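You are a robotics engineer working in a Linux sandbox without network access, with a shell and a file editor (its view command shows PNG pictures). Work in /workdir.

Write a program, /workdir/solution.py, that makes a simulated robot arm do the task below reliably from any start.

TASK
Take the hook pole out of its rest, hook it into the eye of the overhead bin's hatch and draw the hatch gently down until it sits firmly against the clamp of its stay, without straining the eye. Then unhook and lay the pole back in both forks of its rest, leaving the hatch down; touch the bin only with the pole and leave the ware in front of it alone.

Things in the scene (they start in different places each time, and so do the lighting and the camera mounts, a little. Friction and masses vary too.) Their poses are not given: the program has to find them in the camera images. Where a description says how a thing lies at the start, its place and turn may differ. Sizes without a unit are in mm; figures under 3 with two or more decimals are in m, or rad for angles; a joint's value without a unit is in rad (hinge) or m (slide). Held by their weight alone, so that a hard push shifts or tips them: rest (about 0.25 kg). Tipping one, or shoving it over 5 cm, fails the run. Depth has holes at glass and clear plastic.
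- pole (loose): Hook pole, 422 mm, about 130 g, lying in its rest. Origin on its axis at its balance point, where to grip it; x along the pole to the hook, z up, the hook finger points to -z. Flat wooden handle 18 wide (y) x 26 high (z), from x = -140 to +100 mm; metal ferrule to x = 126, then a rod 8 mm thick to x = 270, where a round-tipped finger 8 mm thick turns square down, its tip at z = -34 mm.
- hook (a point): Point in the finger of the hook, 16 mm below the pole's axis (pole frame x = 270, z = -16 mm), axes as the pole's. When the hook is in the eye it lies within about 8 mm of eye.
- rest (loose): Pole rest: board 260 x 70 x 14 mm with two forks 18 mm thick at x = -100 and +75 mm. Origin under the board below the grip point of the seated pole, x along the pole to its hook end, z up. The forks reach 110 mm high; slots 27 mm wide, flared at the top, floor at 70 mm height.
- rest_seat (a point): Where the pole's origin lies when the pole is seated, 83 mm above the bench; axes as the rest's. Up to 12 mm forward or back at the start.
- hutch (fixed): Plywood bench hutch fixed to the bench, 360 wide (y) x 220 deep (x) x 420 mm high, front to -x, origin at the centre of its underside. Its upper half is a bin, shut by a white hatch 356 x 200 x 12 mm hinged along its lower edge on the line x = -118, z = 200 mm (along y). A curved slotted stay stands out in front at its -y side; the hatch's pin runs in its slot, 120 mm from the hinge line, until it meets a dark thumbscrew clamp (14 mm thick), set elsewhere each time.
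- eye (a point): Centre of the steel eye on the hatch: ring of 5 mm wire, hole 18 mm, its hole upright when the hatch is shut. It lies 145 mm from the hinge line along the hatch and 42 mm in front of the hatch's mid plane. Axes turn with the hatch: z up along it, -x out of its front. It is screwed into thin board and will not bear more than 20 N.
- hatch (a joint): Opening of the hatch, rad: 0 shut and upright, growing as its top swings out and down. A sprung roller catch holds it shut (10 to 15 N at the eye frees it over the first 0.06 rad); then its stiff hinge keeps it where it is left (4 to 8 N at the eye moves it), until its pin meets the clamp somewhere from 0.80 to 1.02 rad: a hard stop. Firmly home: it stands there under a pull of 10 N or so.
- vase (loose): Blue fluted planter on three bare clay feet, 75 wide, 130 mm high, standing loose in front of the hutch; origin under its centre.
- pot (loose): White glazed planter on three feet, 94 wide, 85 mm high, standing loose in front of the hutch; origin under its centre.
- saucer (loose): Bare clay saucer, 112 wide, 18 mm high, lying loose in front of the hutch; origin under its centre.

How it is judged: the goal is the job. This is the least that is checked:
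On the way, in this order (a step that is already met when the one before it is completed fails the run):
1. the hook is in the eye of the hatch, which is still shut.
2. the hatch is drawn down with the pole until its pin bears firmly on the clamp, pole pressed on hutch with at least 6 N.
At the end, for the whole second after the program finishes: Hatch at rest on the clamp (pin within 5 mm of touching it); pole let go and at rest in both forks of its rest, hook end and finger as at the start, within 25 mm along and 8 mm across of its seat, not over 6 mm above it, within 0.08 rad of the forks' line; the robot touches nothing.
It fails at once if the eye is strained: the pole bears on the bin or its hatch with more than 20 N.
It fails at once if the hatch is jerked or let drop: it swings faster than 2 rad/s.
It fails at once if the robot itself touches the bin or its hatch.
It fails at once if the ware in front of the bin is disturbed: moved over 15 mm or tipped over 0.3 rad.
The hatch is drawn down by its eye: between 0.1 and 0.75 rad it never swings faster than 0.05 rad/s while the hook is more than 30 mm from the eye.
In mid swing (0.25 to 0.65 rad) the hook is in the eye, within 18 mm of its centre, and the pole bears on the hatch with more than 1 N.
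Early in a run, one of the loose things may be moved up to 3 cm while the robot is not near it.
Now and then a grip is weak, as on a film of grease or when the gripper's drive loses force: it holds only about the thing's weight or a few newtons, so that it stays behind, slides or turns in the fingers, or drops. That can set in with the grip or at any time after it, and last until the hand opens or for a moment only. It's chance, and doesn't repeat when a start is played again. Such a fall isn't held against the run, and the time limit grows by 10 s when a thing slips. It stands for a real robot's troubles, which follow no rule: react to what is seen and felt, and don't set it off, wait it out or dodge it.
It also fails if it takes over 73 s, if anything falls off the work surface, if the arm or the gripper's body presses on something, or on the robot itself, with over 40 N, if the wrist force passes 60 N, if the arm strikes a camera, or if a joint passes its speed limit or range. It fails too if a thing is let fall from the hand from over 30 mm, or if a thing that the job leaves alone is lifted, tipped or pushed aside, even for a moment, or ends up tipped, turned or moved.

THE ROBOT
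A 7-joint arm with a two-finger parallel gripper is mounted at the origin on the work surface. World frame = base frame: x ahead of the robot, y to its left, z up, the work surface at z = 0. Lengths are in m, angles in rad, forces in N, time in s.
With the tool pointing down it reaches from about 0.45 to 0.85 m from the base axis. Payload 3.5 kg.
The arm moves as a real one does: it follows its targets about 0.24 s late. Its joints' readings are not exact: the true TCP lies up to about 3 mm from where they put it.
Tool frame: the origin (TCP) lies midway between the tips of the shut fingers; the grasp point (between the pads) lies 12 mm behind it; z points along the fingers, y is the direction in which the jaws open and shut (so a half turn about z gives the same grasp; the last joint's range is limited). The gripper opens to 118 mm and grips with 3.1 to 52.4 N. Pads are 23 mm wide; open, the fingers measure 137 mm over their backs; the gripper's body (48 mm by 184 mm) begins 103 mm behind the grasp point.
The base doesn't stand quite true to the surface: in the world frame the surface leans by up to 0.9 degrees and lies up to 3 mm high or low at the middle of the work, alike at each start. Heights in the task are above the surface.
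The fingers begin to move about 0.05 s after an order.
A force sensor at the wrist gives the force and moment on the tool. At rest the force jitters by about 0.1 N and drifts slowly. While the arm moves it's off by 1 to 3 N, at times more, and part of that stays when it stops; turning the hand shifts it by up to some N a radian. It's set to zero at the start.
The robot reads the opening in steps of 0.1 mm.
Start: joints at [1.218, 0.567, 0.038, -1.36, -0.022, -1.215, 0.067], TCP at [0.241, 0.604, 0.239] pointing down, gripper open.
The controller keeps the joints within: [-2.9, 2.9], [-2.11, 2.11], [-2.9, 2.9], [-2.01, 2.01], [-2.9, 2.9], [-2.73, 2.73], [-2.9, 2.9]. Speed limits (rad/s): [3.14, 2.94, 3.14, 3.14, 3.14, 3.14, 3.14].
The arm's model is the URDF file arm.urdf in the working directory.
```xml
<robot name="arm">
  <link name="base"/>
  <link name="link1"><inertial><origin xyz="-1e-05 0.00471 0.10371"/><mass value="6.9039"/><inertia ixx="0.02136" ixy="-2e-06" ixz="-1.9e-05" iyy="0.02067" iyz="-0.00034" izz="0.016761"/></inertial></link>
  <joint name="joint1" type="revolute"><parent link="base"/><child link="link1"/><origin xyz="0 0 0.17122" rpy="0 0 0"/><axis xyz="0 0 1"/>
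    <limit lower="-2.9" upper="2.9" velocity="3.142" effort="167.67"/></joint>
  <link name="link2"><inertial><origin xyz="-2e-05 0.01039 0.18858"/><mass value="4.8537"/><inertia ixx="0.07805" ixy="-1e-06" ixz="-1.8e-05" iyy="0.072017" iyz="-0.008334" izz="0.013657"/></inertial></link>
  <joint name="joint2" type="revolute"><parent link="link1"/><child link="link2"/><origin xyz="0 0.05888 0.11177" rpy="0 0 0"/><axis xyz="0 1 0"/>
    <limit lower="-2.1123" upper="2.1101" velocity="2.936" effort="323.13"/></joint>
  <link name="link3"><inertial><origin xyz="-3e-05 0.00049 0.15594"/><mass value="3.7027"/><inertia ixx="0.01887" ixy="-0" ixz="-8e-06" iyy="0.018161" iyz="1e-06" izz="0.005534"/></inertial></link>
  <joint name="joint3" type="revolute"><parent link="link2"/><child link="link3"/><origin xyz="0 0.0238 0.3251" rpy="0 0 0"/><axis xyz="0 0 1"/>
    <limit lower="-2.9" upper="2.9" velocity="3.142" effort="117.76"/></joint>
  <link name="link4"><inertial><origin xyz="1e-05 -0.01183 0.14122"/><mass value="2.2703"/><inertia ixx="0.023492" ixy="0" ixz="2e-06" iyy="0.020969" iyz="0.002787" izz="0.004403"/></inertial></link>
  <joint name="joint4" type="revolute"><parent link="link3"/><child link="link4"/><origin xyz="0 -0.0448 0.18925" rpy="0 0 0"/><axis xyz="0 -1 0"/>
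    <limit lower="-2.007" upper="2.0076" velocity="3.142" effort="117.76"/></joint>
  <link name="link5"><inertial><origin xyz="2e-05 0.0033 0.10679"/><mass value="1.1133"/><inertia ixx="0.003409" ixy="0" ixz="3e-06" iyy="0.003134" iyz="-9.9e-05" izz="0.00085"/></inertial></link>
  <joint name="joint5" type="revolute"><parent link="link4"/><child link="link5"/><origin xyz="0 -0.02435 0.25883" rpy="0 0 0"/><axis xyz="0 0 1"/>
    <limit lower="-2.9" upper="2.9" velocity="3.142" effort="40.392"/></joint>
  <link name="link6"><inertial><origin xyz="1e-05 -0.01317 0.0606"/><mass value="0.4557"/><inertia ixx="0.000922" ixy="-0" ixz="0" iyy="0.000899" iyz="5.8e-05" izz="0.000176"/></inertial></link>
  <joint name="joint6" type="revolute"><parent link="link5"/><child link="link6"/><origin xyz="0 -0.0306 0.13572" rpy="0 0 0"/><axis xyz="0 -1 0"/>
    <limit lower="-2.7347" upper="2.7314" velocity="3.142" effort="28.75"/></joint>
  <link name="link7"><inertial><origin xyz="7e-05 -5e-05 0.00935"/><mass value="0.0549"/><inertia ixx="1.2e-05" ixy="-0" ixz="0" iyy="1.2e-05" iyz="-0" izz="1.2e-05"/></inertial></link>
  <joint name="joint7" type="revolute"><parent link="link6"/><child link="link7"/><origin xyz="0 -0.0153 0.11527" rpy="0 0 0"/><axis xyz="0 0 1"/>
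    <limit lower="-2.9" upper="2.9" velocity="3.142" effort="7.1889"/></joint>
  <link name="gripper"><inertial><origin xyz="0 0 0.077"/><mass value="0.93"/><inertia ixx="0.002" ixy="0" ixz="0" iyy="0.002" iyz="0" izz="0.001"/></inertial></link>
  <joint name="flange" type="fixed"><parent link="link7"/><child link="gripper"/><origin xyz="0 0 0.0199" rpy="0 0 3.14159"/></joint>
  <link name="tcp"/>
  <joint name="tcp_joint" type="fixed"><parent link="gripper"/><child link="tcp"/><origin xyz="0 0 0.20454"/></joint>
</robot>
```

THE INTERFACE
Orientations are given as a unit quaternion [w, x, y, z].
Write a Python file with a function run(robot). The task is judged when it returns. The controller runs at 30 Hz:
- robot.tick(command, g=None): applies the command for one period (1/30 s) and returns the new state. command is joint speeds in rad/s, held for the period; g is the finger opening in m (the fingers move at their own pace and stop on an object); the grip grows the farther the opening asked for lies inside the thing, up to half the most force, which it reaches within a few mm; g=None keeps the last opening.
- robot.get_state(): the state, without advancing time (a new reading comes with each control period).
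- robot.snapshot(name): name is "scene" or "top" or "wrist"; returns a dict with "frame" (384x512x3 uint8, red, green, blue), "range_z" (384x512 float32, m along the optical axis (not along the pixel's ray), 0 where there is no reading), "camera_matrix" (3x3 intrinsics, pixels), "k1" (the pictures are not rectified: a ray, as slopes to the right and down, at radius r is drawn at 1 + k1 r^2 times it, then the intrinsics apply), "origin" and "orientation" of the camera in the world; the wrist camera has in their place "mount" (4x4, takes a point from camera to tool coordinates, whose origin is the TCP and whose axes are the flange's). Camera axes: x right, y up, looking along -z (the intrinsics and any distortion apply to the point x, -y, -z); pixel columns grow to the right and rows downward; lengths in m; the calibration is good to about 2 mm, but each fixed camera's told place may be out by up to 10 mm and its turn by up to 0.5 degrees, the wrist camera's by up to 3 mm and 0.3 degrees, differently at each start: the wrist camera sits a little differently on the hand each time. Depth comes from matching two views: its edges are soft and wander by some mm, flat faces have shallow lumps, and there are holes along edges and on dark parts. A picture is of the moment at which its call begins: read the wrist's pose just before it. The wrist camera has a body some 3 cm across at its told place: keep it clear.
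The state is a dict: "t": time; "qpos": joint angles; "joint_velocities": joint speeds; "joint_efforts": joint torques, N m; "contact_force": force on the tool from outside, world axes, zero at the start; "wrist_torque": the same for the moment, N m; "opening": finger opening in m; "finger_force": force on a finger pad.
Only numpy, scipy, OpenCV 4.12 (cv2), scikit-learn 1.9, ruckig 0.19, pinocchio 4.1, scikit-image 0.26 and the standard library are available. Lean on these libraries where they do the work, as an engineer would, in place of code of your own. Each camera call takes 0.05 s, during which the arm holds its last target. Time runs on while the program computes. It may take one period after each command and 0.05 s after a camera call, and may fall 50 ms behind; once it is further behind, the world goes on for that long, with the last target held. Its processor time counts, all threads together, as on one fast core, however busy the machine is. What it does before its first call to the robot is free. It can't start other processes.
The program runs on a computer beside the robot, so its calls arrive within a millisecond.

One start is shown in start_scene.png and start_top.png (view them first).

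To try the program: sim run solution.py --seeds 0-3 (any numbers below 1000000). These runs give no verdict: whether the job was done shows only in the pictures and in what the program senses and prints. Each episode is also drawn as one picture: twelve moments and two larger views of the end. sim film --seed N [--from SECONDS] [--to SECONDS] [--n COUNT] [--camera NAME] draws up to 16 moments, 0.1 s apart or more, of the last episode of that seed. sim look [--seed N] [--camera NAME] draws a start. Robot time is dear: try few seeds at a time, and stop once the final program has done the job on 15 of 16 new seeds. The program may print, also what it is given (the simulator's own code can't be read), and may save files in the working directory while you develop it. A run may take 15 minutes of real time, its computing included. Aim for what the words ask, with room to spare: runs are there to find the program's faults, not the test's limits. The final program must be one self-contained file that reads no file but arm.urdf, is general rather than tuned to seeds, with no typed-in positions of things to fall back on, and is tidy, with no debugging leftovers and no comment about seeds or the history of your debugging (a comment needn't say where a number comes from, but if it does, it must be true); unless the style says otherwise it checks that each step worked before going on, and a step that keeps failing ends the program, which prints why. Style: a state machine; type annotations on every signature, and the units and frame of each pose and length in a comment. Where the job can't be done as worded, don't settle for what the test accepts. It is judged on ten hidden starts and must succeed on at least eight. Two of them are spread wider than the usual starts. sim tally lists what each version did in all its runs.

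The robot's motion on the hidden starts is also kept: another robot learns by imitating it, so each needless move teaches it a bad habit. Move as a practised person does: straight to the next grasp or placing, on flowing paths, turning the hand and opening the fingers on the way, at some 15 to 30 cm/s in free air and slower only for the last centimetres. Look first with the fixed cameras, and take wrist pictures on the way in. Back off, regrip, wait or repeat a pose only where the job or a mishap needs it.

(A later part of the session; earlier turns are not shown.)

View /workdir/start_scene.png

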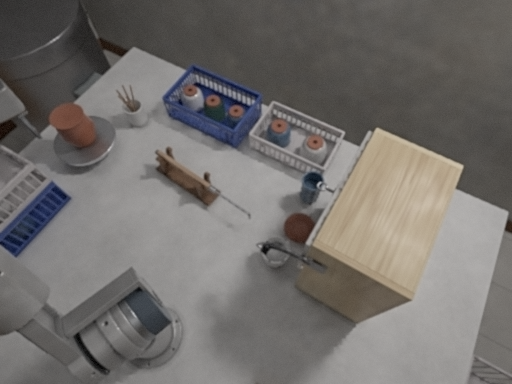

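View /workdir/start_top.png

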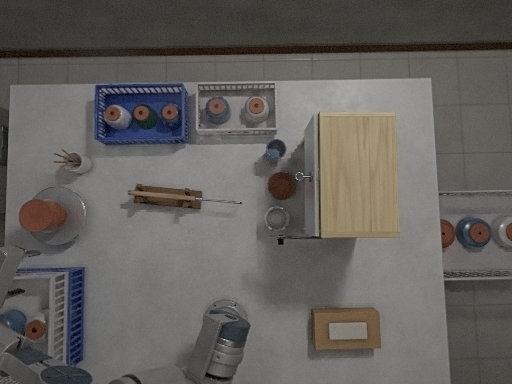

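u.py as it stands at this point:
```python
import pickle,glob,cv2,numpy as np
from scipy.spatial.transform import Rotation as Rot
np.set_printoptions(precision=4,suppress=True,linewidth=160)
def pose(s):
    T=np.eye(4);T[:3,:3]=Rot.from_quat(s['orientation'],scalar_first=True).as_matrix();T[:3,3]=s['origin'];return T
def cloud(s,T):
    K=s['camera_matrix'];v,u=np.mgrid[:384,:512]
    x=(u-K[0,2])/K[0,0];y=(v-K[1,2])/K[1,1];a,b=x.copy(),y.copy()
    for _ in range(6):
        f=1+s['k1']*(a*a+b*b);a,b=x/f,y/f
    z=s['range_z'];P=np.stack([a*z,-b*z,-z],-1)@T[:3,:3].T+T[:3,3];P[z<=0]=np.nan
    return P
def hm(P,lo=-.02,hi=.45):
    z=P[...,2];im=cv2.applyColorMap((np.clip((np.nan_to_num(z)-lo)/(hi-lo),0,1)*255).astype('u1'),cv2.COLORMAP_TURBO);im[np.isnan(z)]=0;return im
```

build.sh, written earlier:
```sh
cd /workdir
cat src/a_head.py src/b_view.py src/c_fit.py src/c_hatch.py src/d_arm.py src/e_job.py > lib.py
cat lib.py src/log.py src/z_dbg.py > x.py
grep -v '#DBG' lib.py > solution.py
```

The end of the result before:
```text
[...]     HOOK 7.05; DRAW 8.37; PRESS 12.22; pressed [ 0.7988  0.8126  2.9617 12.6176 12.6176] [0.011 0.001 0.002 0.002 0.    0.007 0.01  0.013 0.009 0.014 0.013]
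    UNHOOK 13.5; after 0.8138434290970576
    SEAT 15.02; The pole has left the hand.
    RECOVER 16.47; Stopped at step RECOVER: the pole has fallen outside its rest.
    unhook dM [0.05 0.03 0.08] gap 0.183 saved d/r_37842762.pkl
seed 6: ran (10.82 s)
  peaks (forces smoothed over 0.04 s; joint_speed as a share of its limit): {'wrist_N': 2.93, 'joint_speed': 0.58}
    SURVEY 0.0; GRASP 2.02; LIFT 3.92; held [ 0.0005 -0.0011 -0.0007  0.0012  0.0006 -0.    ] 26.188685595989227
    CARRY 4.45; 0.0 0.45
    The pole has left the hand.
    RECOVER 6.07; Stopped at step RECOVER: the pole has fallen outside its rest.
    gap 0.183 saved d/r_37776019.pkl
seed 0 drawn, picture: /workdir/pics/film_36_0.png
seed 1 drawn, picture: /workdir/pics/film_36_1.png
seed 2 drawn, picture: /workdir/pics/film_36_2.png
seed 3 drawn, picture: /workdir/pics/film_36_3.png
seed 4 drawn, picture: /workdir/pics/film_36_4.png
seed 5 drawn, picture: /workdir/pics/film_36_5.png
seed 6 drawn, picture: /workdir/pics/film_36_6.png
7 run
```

```bash
cd /workdir; mkdir -p dd; mv d/r_37* dd/; python3 - <<'E'
from u import *
rows=[]
for f in sorted(glob.glob('dd/r_37*')):
    L,S=pickle.load(open(f,'rb'));S=S[:-1]
    g=lambda i:S[i][2]['frame'][...,::-1]
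    c=lambda im,a,b:cv2.resize(im[a:a+160,b:b+280],(504,288),interpolation=cv2.INTER_CUBIC)
    rows.append(np.hstack([c(g(-6),120,90),c(g(-5),130,100),cv2.resize(g(-4),(384,288)),cv2.resize(g(-3),(384,288))]))
cv2.imwrite('m.png',np.clip(np.vstack(rows)*1.25,0,255).astype('u1'))
E
```

View /workdir/m.png

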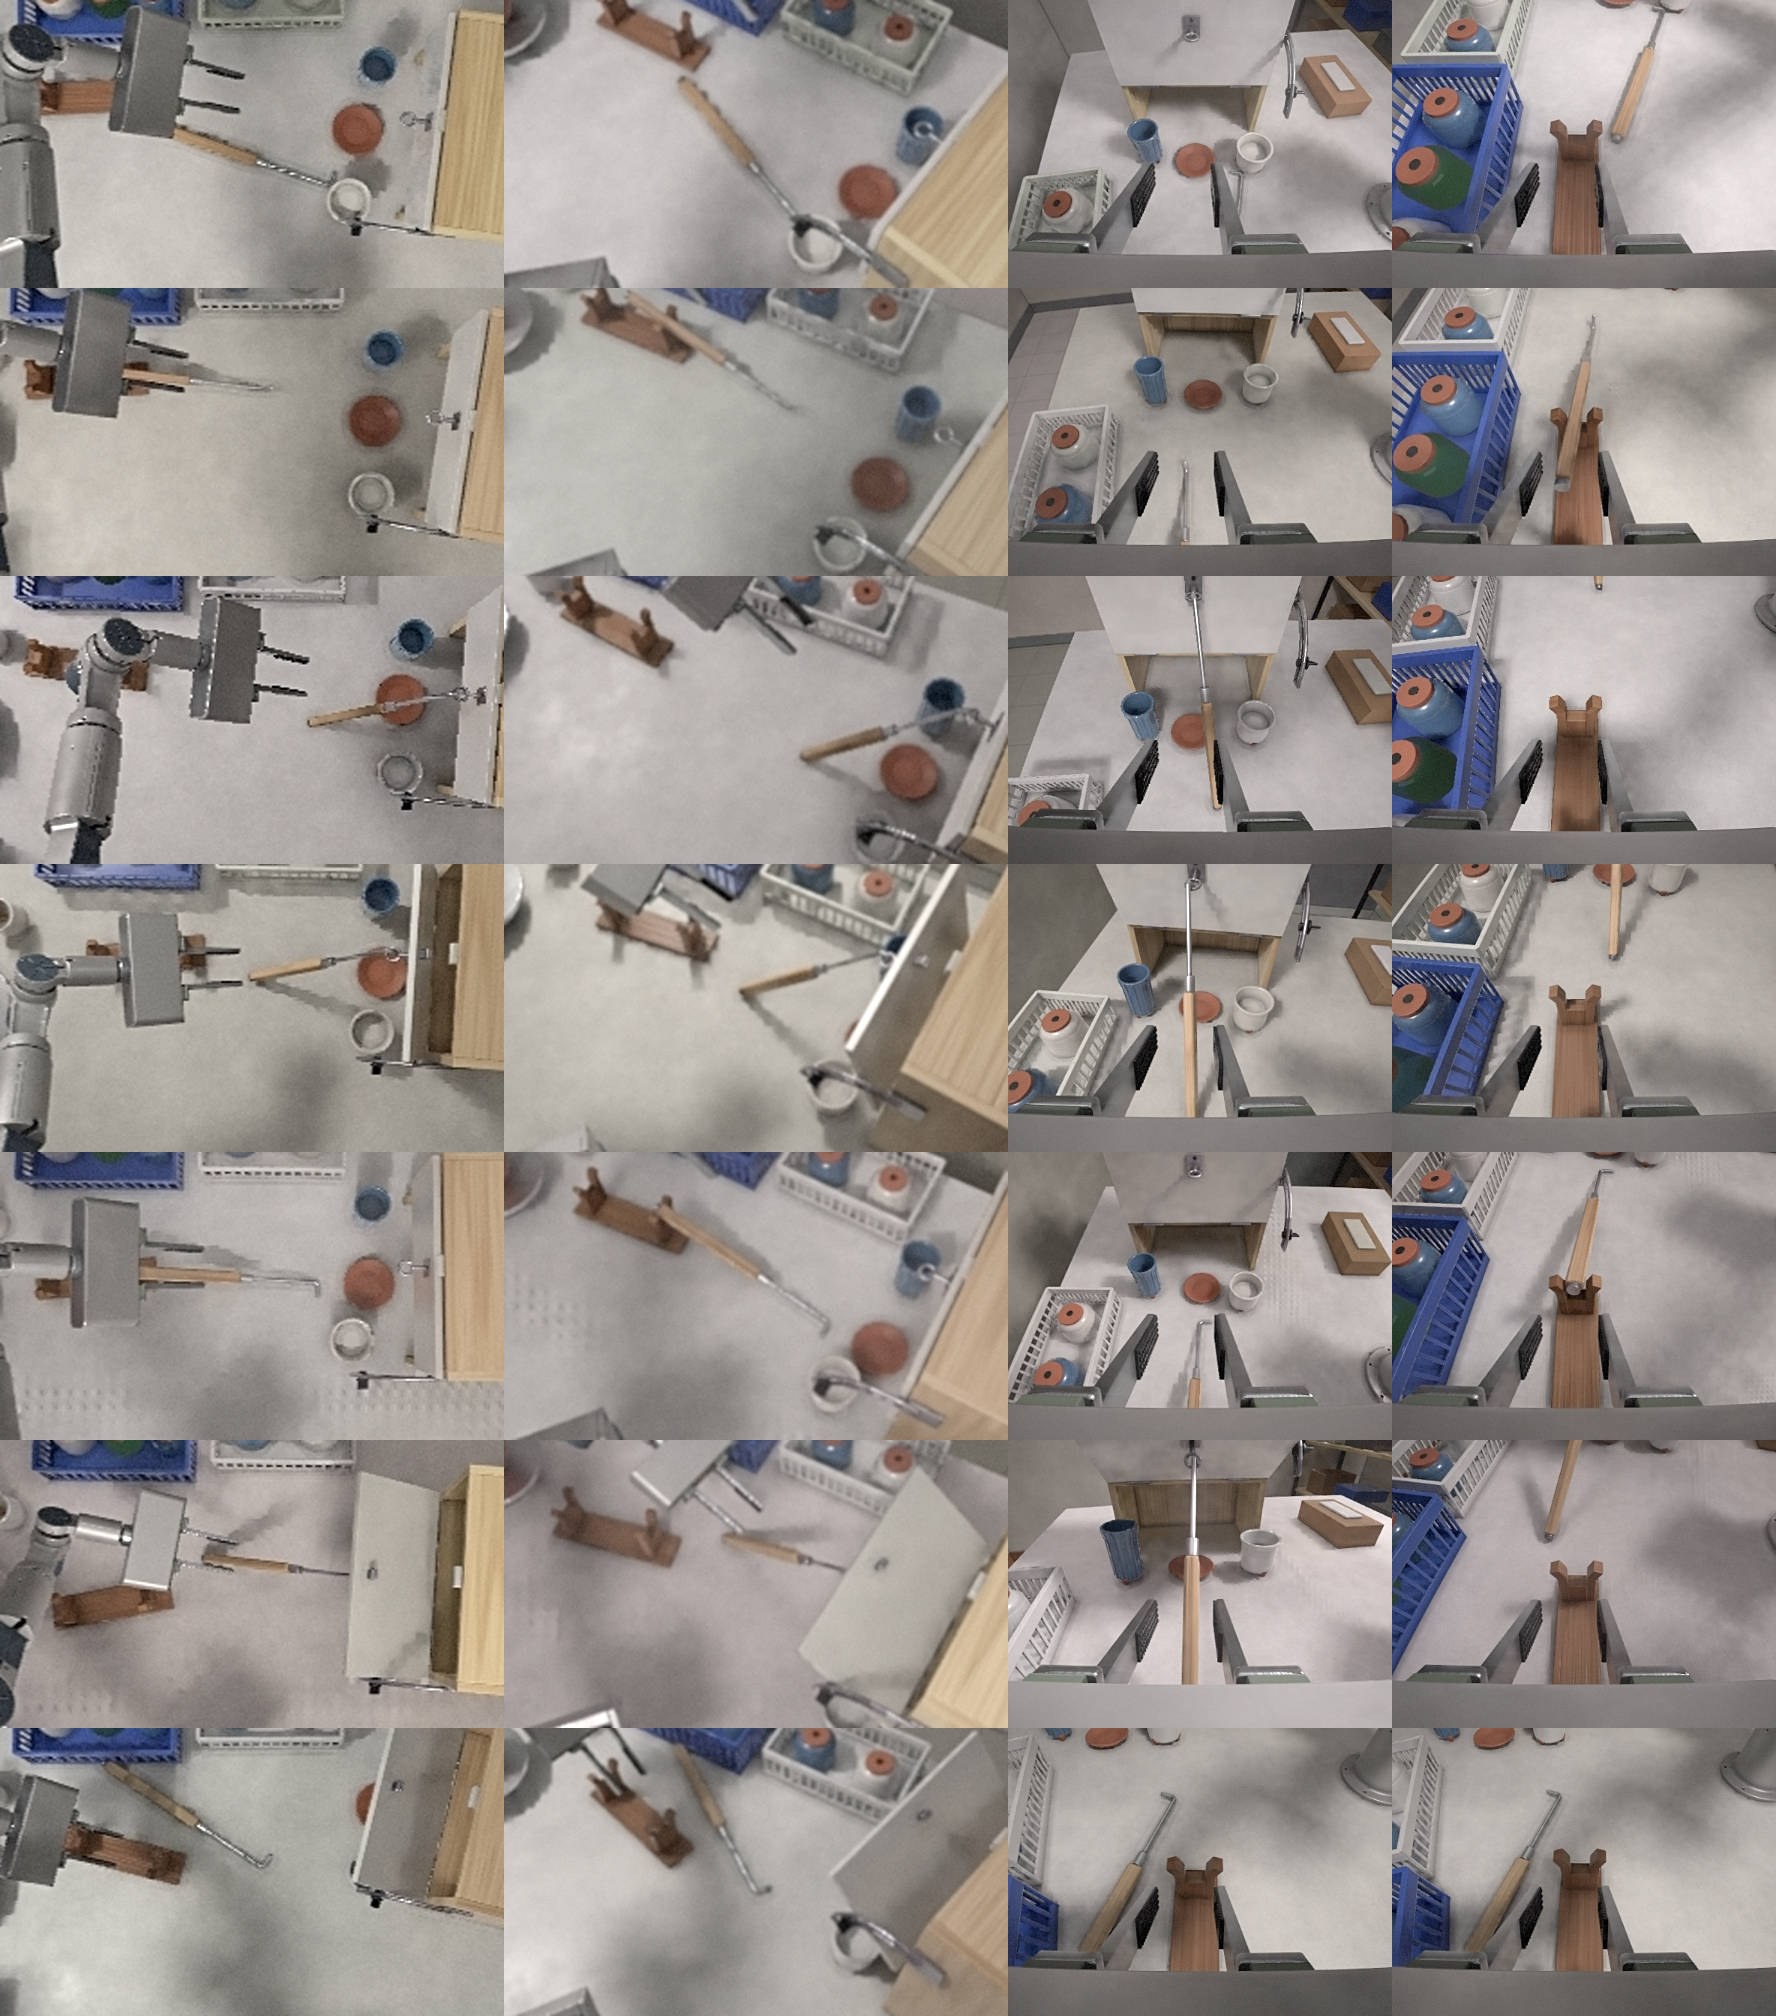

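```bash
cd /workdir; cat >> src/c_fit.py <<'E'

def spot_pole(view: View, rest: Array) -> Array | None:
    """Pose, but for its roll, of the pole wherever it lies, from its handle of pale wood."""
    points = view.cloud(on_bench(view.bench(), rest))
    height = points[..., 2]
    on_top = np.abs(height) < 0.004
    if np.count_nonzero(on_top) < 1000:
        return None
    white = np.median(view.colour[on_top][::20], axis=0)
    red, green, blue = cv2.split(cv2.blur(view.colour, (2, 2)) / white)
    pale = (red - blue > 0.12 * (red + blue)) & (green - blue > 0.42 * (red - blue))
    best, best_length = None, 0.15
    for blob in blobs(pale & (height > 0.005) & (height < 0.3), 100):
        cloud = points[blob]
        axis, middle = cv2.fitLine(cloud[::2].astype(np.float32) * 1000, cv2.DIST_HUBER,
                                   3.0, 0.01, 0.001).reshape(2, 3).astype(float)
        axis *= np.sign(axis[0])  # a fall does not turn the pole end for end
        line = shift(*middle / 1000, yaw=np.arctan2(axis[1], axis[0]), pitch=np.arcsin(axis[2]))
        x, y, z = local(line, cloud).T
        slim = np.hypot(y, z) < 0.02
        if slim.mean() < 0.8:
            continue
        back, front = np.percentile(x[slim], [0.5, 99.5])
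        if best_length < front - back < HANDLE_FRONT - HANDLE_BACK + 0.03:
            best_length = front - back
            crest = np.percentile(z[slim], 80)
            best = line @ shift(front - HANDLE_FRONT, np.mean(np.percentile(y[slim], [5, 95])),
                                crest - (HANDLE_WIDTH + HANDLE_HEIGHT) / 4)
    DBG.append(pale)  #DBG
    return None if best is None else on_bench(view.bench(), rest) @ best


def finger_roll(view: View, pole: Array) -> float:
    """Roll (rad) of the pole about its axis, from where its finger points; 0 if that is down."""
    x, y, z = view.cloud(pole).reshape(-1, 3).T
    finger = ((np.abs(x - HOOK[0]) < 0.01) & (np.abs(np.hypot(y, z) - 0.024) < 0.011)
              & ((np.abs(y) > 0.011) | (z > 0)))
    if np.count_nonzero(finger) < 15:
        return 0.0
    return float(np.arctan2(np.median(y[finger]), -np.median(z[finger])))

DBG=[]  #DBG
E
sh build.sh; cat > t12.py <<'E'
from u import *
from lib import *
K=Kinematics();rows=[]
for f in sorted(glob.glob('dd/r_37*')):
    L,S=pickle.load(open(f,'rb'));S=S[:-1]
    V=[View(x,K.tcp(st['qpos'])) for n,st,x in S]
    rest=locate_rest(V[2],find_rest(V[0],V[0].bench()));r=[];print(f,finger_roll(V[2],locate_seated_pole(V[2],rest)))
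    for i in (-6,-5,-4,-3):
        p=spot_pole(V[i],rest);print(' ',S[i][0],None if p is None else stance_of(np.linalg.inv(rest)@p))
        im=S[i][2]['frame'][...,::-1].copy();im[DBG[-1],1]=255
        if p is not None:
            a=V[i].pixels(moved(p,np.array([[-.14,0,0],[0,0,0],[.27,0,0]]))).astype(int)
            for q in a:cv2.circle(im,tuple(map(int,q)),3,(0,0,255),-1)
        r.append(im[:300])
    rows.append(np.hstack(r))
cv2.imwrite('m.png',np.vstack(rows))
E
python3 t12.py
```

View /workdir/m.png

```text
dd/r_37550417.pkl 0.0
  top [ 0.2282 -0.1285  0.0065 -0.3866  0.0177  0.0048]
  scene [ 0.2376 -0.1161  0.0055 -0.388  -0.0043  0.0093]
  wrist None
  wrist [ 0.2328 -0.1185  0.0075 -0.3842 -0.0008 -0.0002]
dd/r_37553343.pkl 0.0
  top None
  scene None
  wrist None
  wrist [ 0.1079 -0.0035  0.0796 -0.1154 -0.264  -0.0002]
dd/r_37613442.pkl 0.0
  top [ 0.563  -0.0229  0.1382  0.3032  1.0387  0.0239]
  scene [ 0.5604 -0.0376  0.1291  0.218   1.0237  0.0209]
  wrist [ 0.5608 -0.0279  0.1295  0.1802  0.9852  0.0013]
  wrist None
dd/r_37616568.pkl 0.0
  top [ 0.3164 -0.0729  0.1281  0.0205  0.9404  0.0094]
  scene [ 0.3048 -0.0774  0.1143 -0.0243  0.9326  0.0163]
  wrist [ 0.3018 -0.0744  0.1191 -0.006   0.8984 -0.0023]
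  wrist [ 0.253  -0.0706  0.0571 -0.0028  0.902  -0.0003]
dd/r_37776019.pkl 0.0
  top [ 0.2035 -0.0188  0.0732 -0.1308 -0.2119  0.0106]
  scene [ 0.1891 -0.0118  0.0781 -0.1082 -0.2077  0.0126]
  wrist None
  wrist [ 0.1926 -0.0165  0.0698 -0.1458 -0.24   -0.0004]
dd/r_37819183.pkl 0.0
  top [ 0.3044  0.0136  0.0909 -0.3918  0.6437  0.0082]
  scene None
  wrist None
  wrist [ 0.2661  0.0323  0.0606 -0.3735  0.6464 -0.0005]
dd/r_37842762.pkl 0.0
  top [ 0.0215  0.1402  0.0131 -0.3437 -0.012   0.0063]
  scene None
  wrist None
  wrist [ 0.0251  0.1323  0.0072 -0.3551 -0.0039 -0.0001]
```

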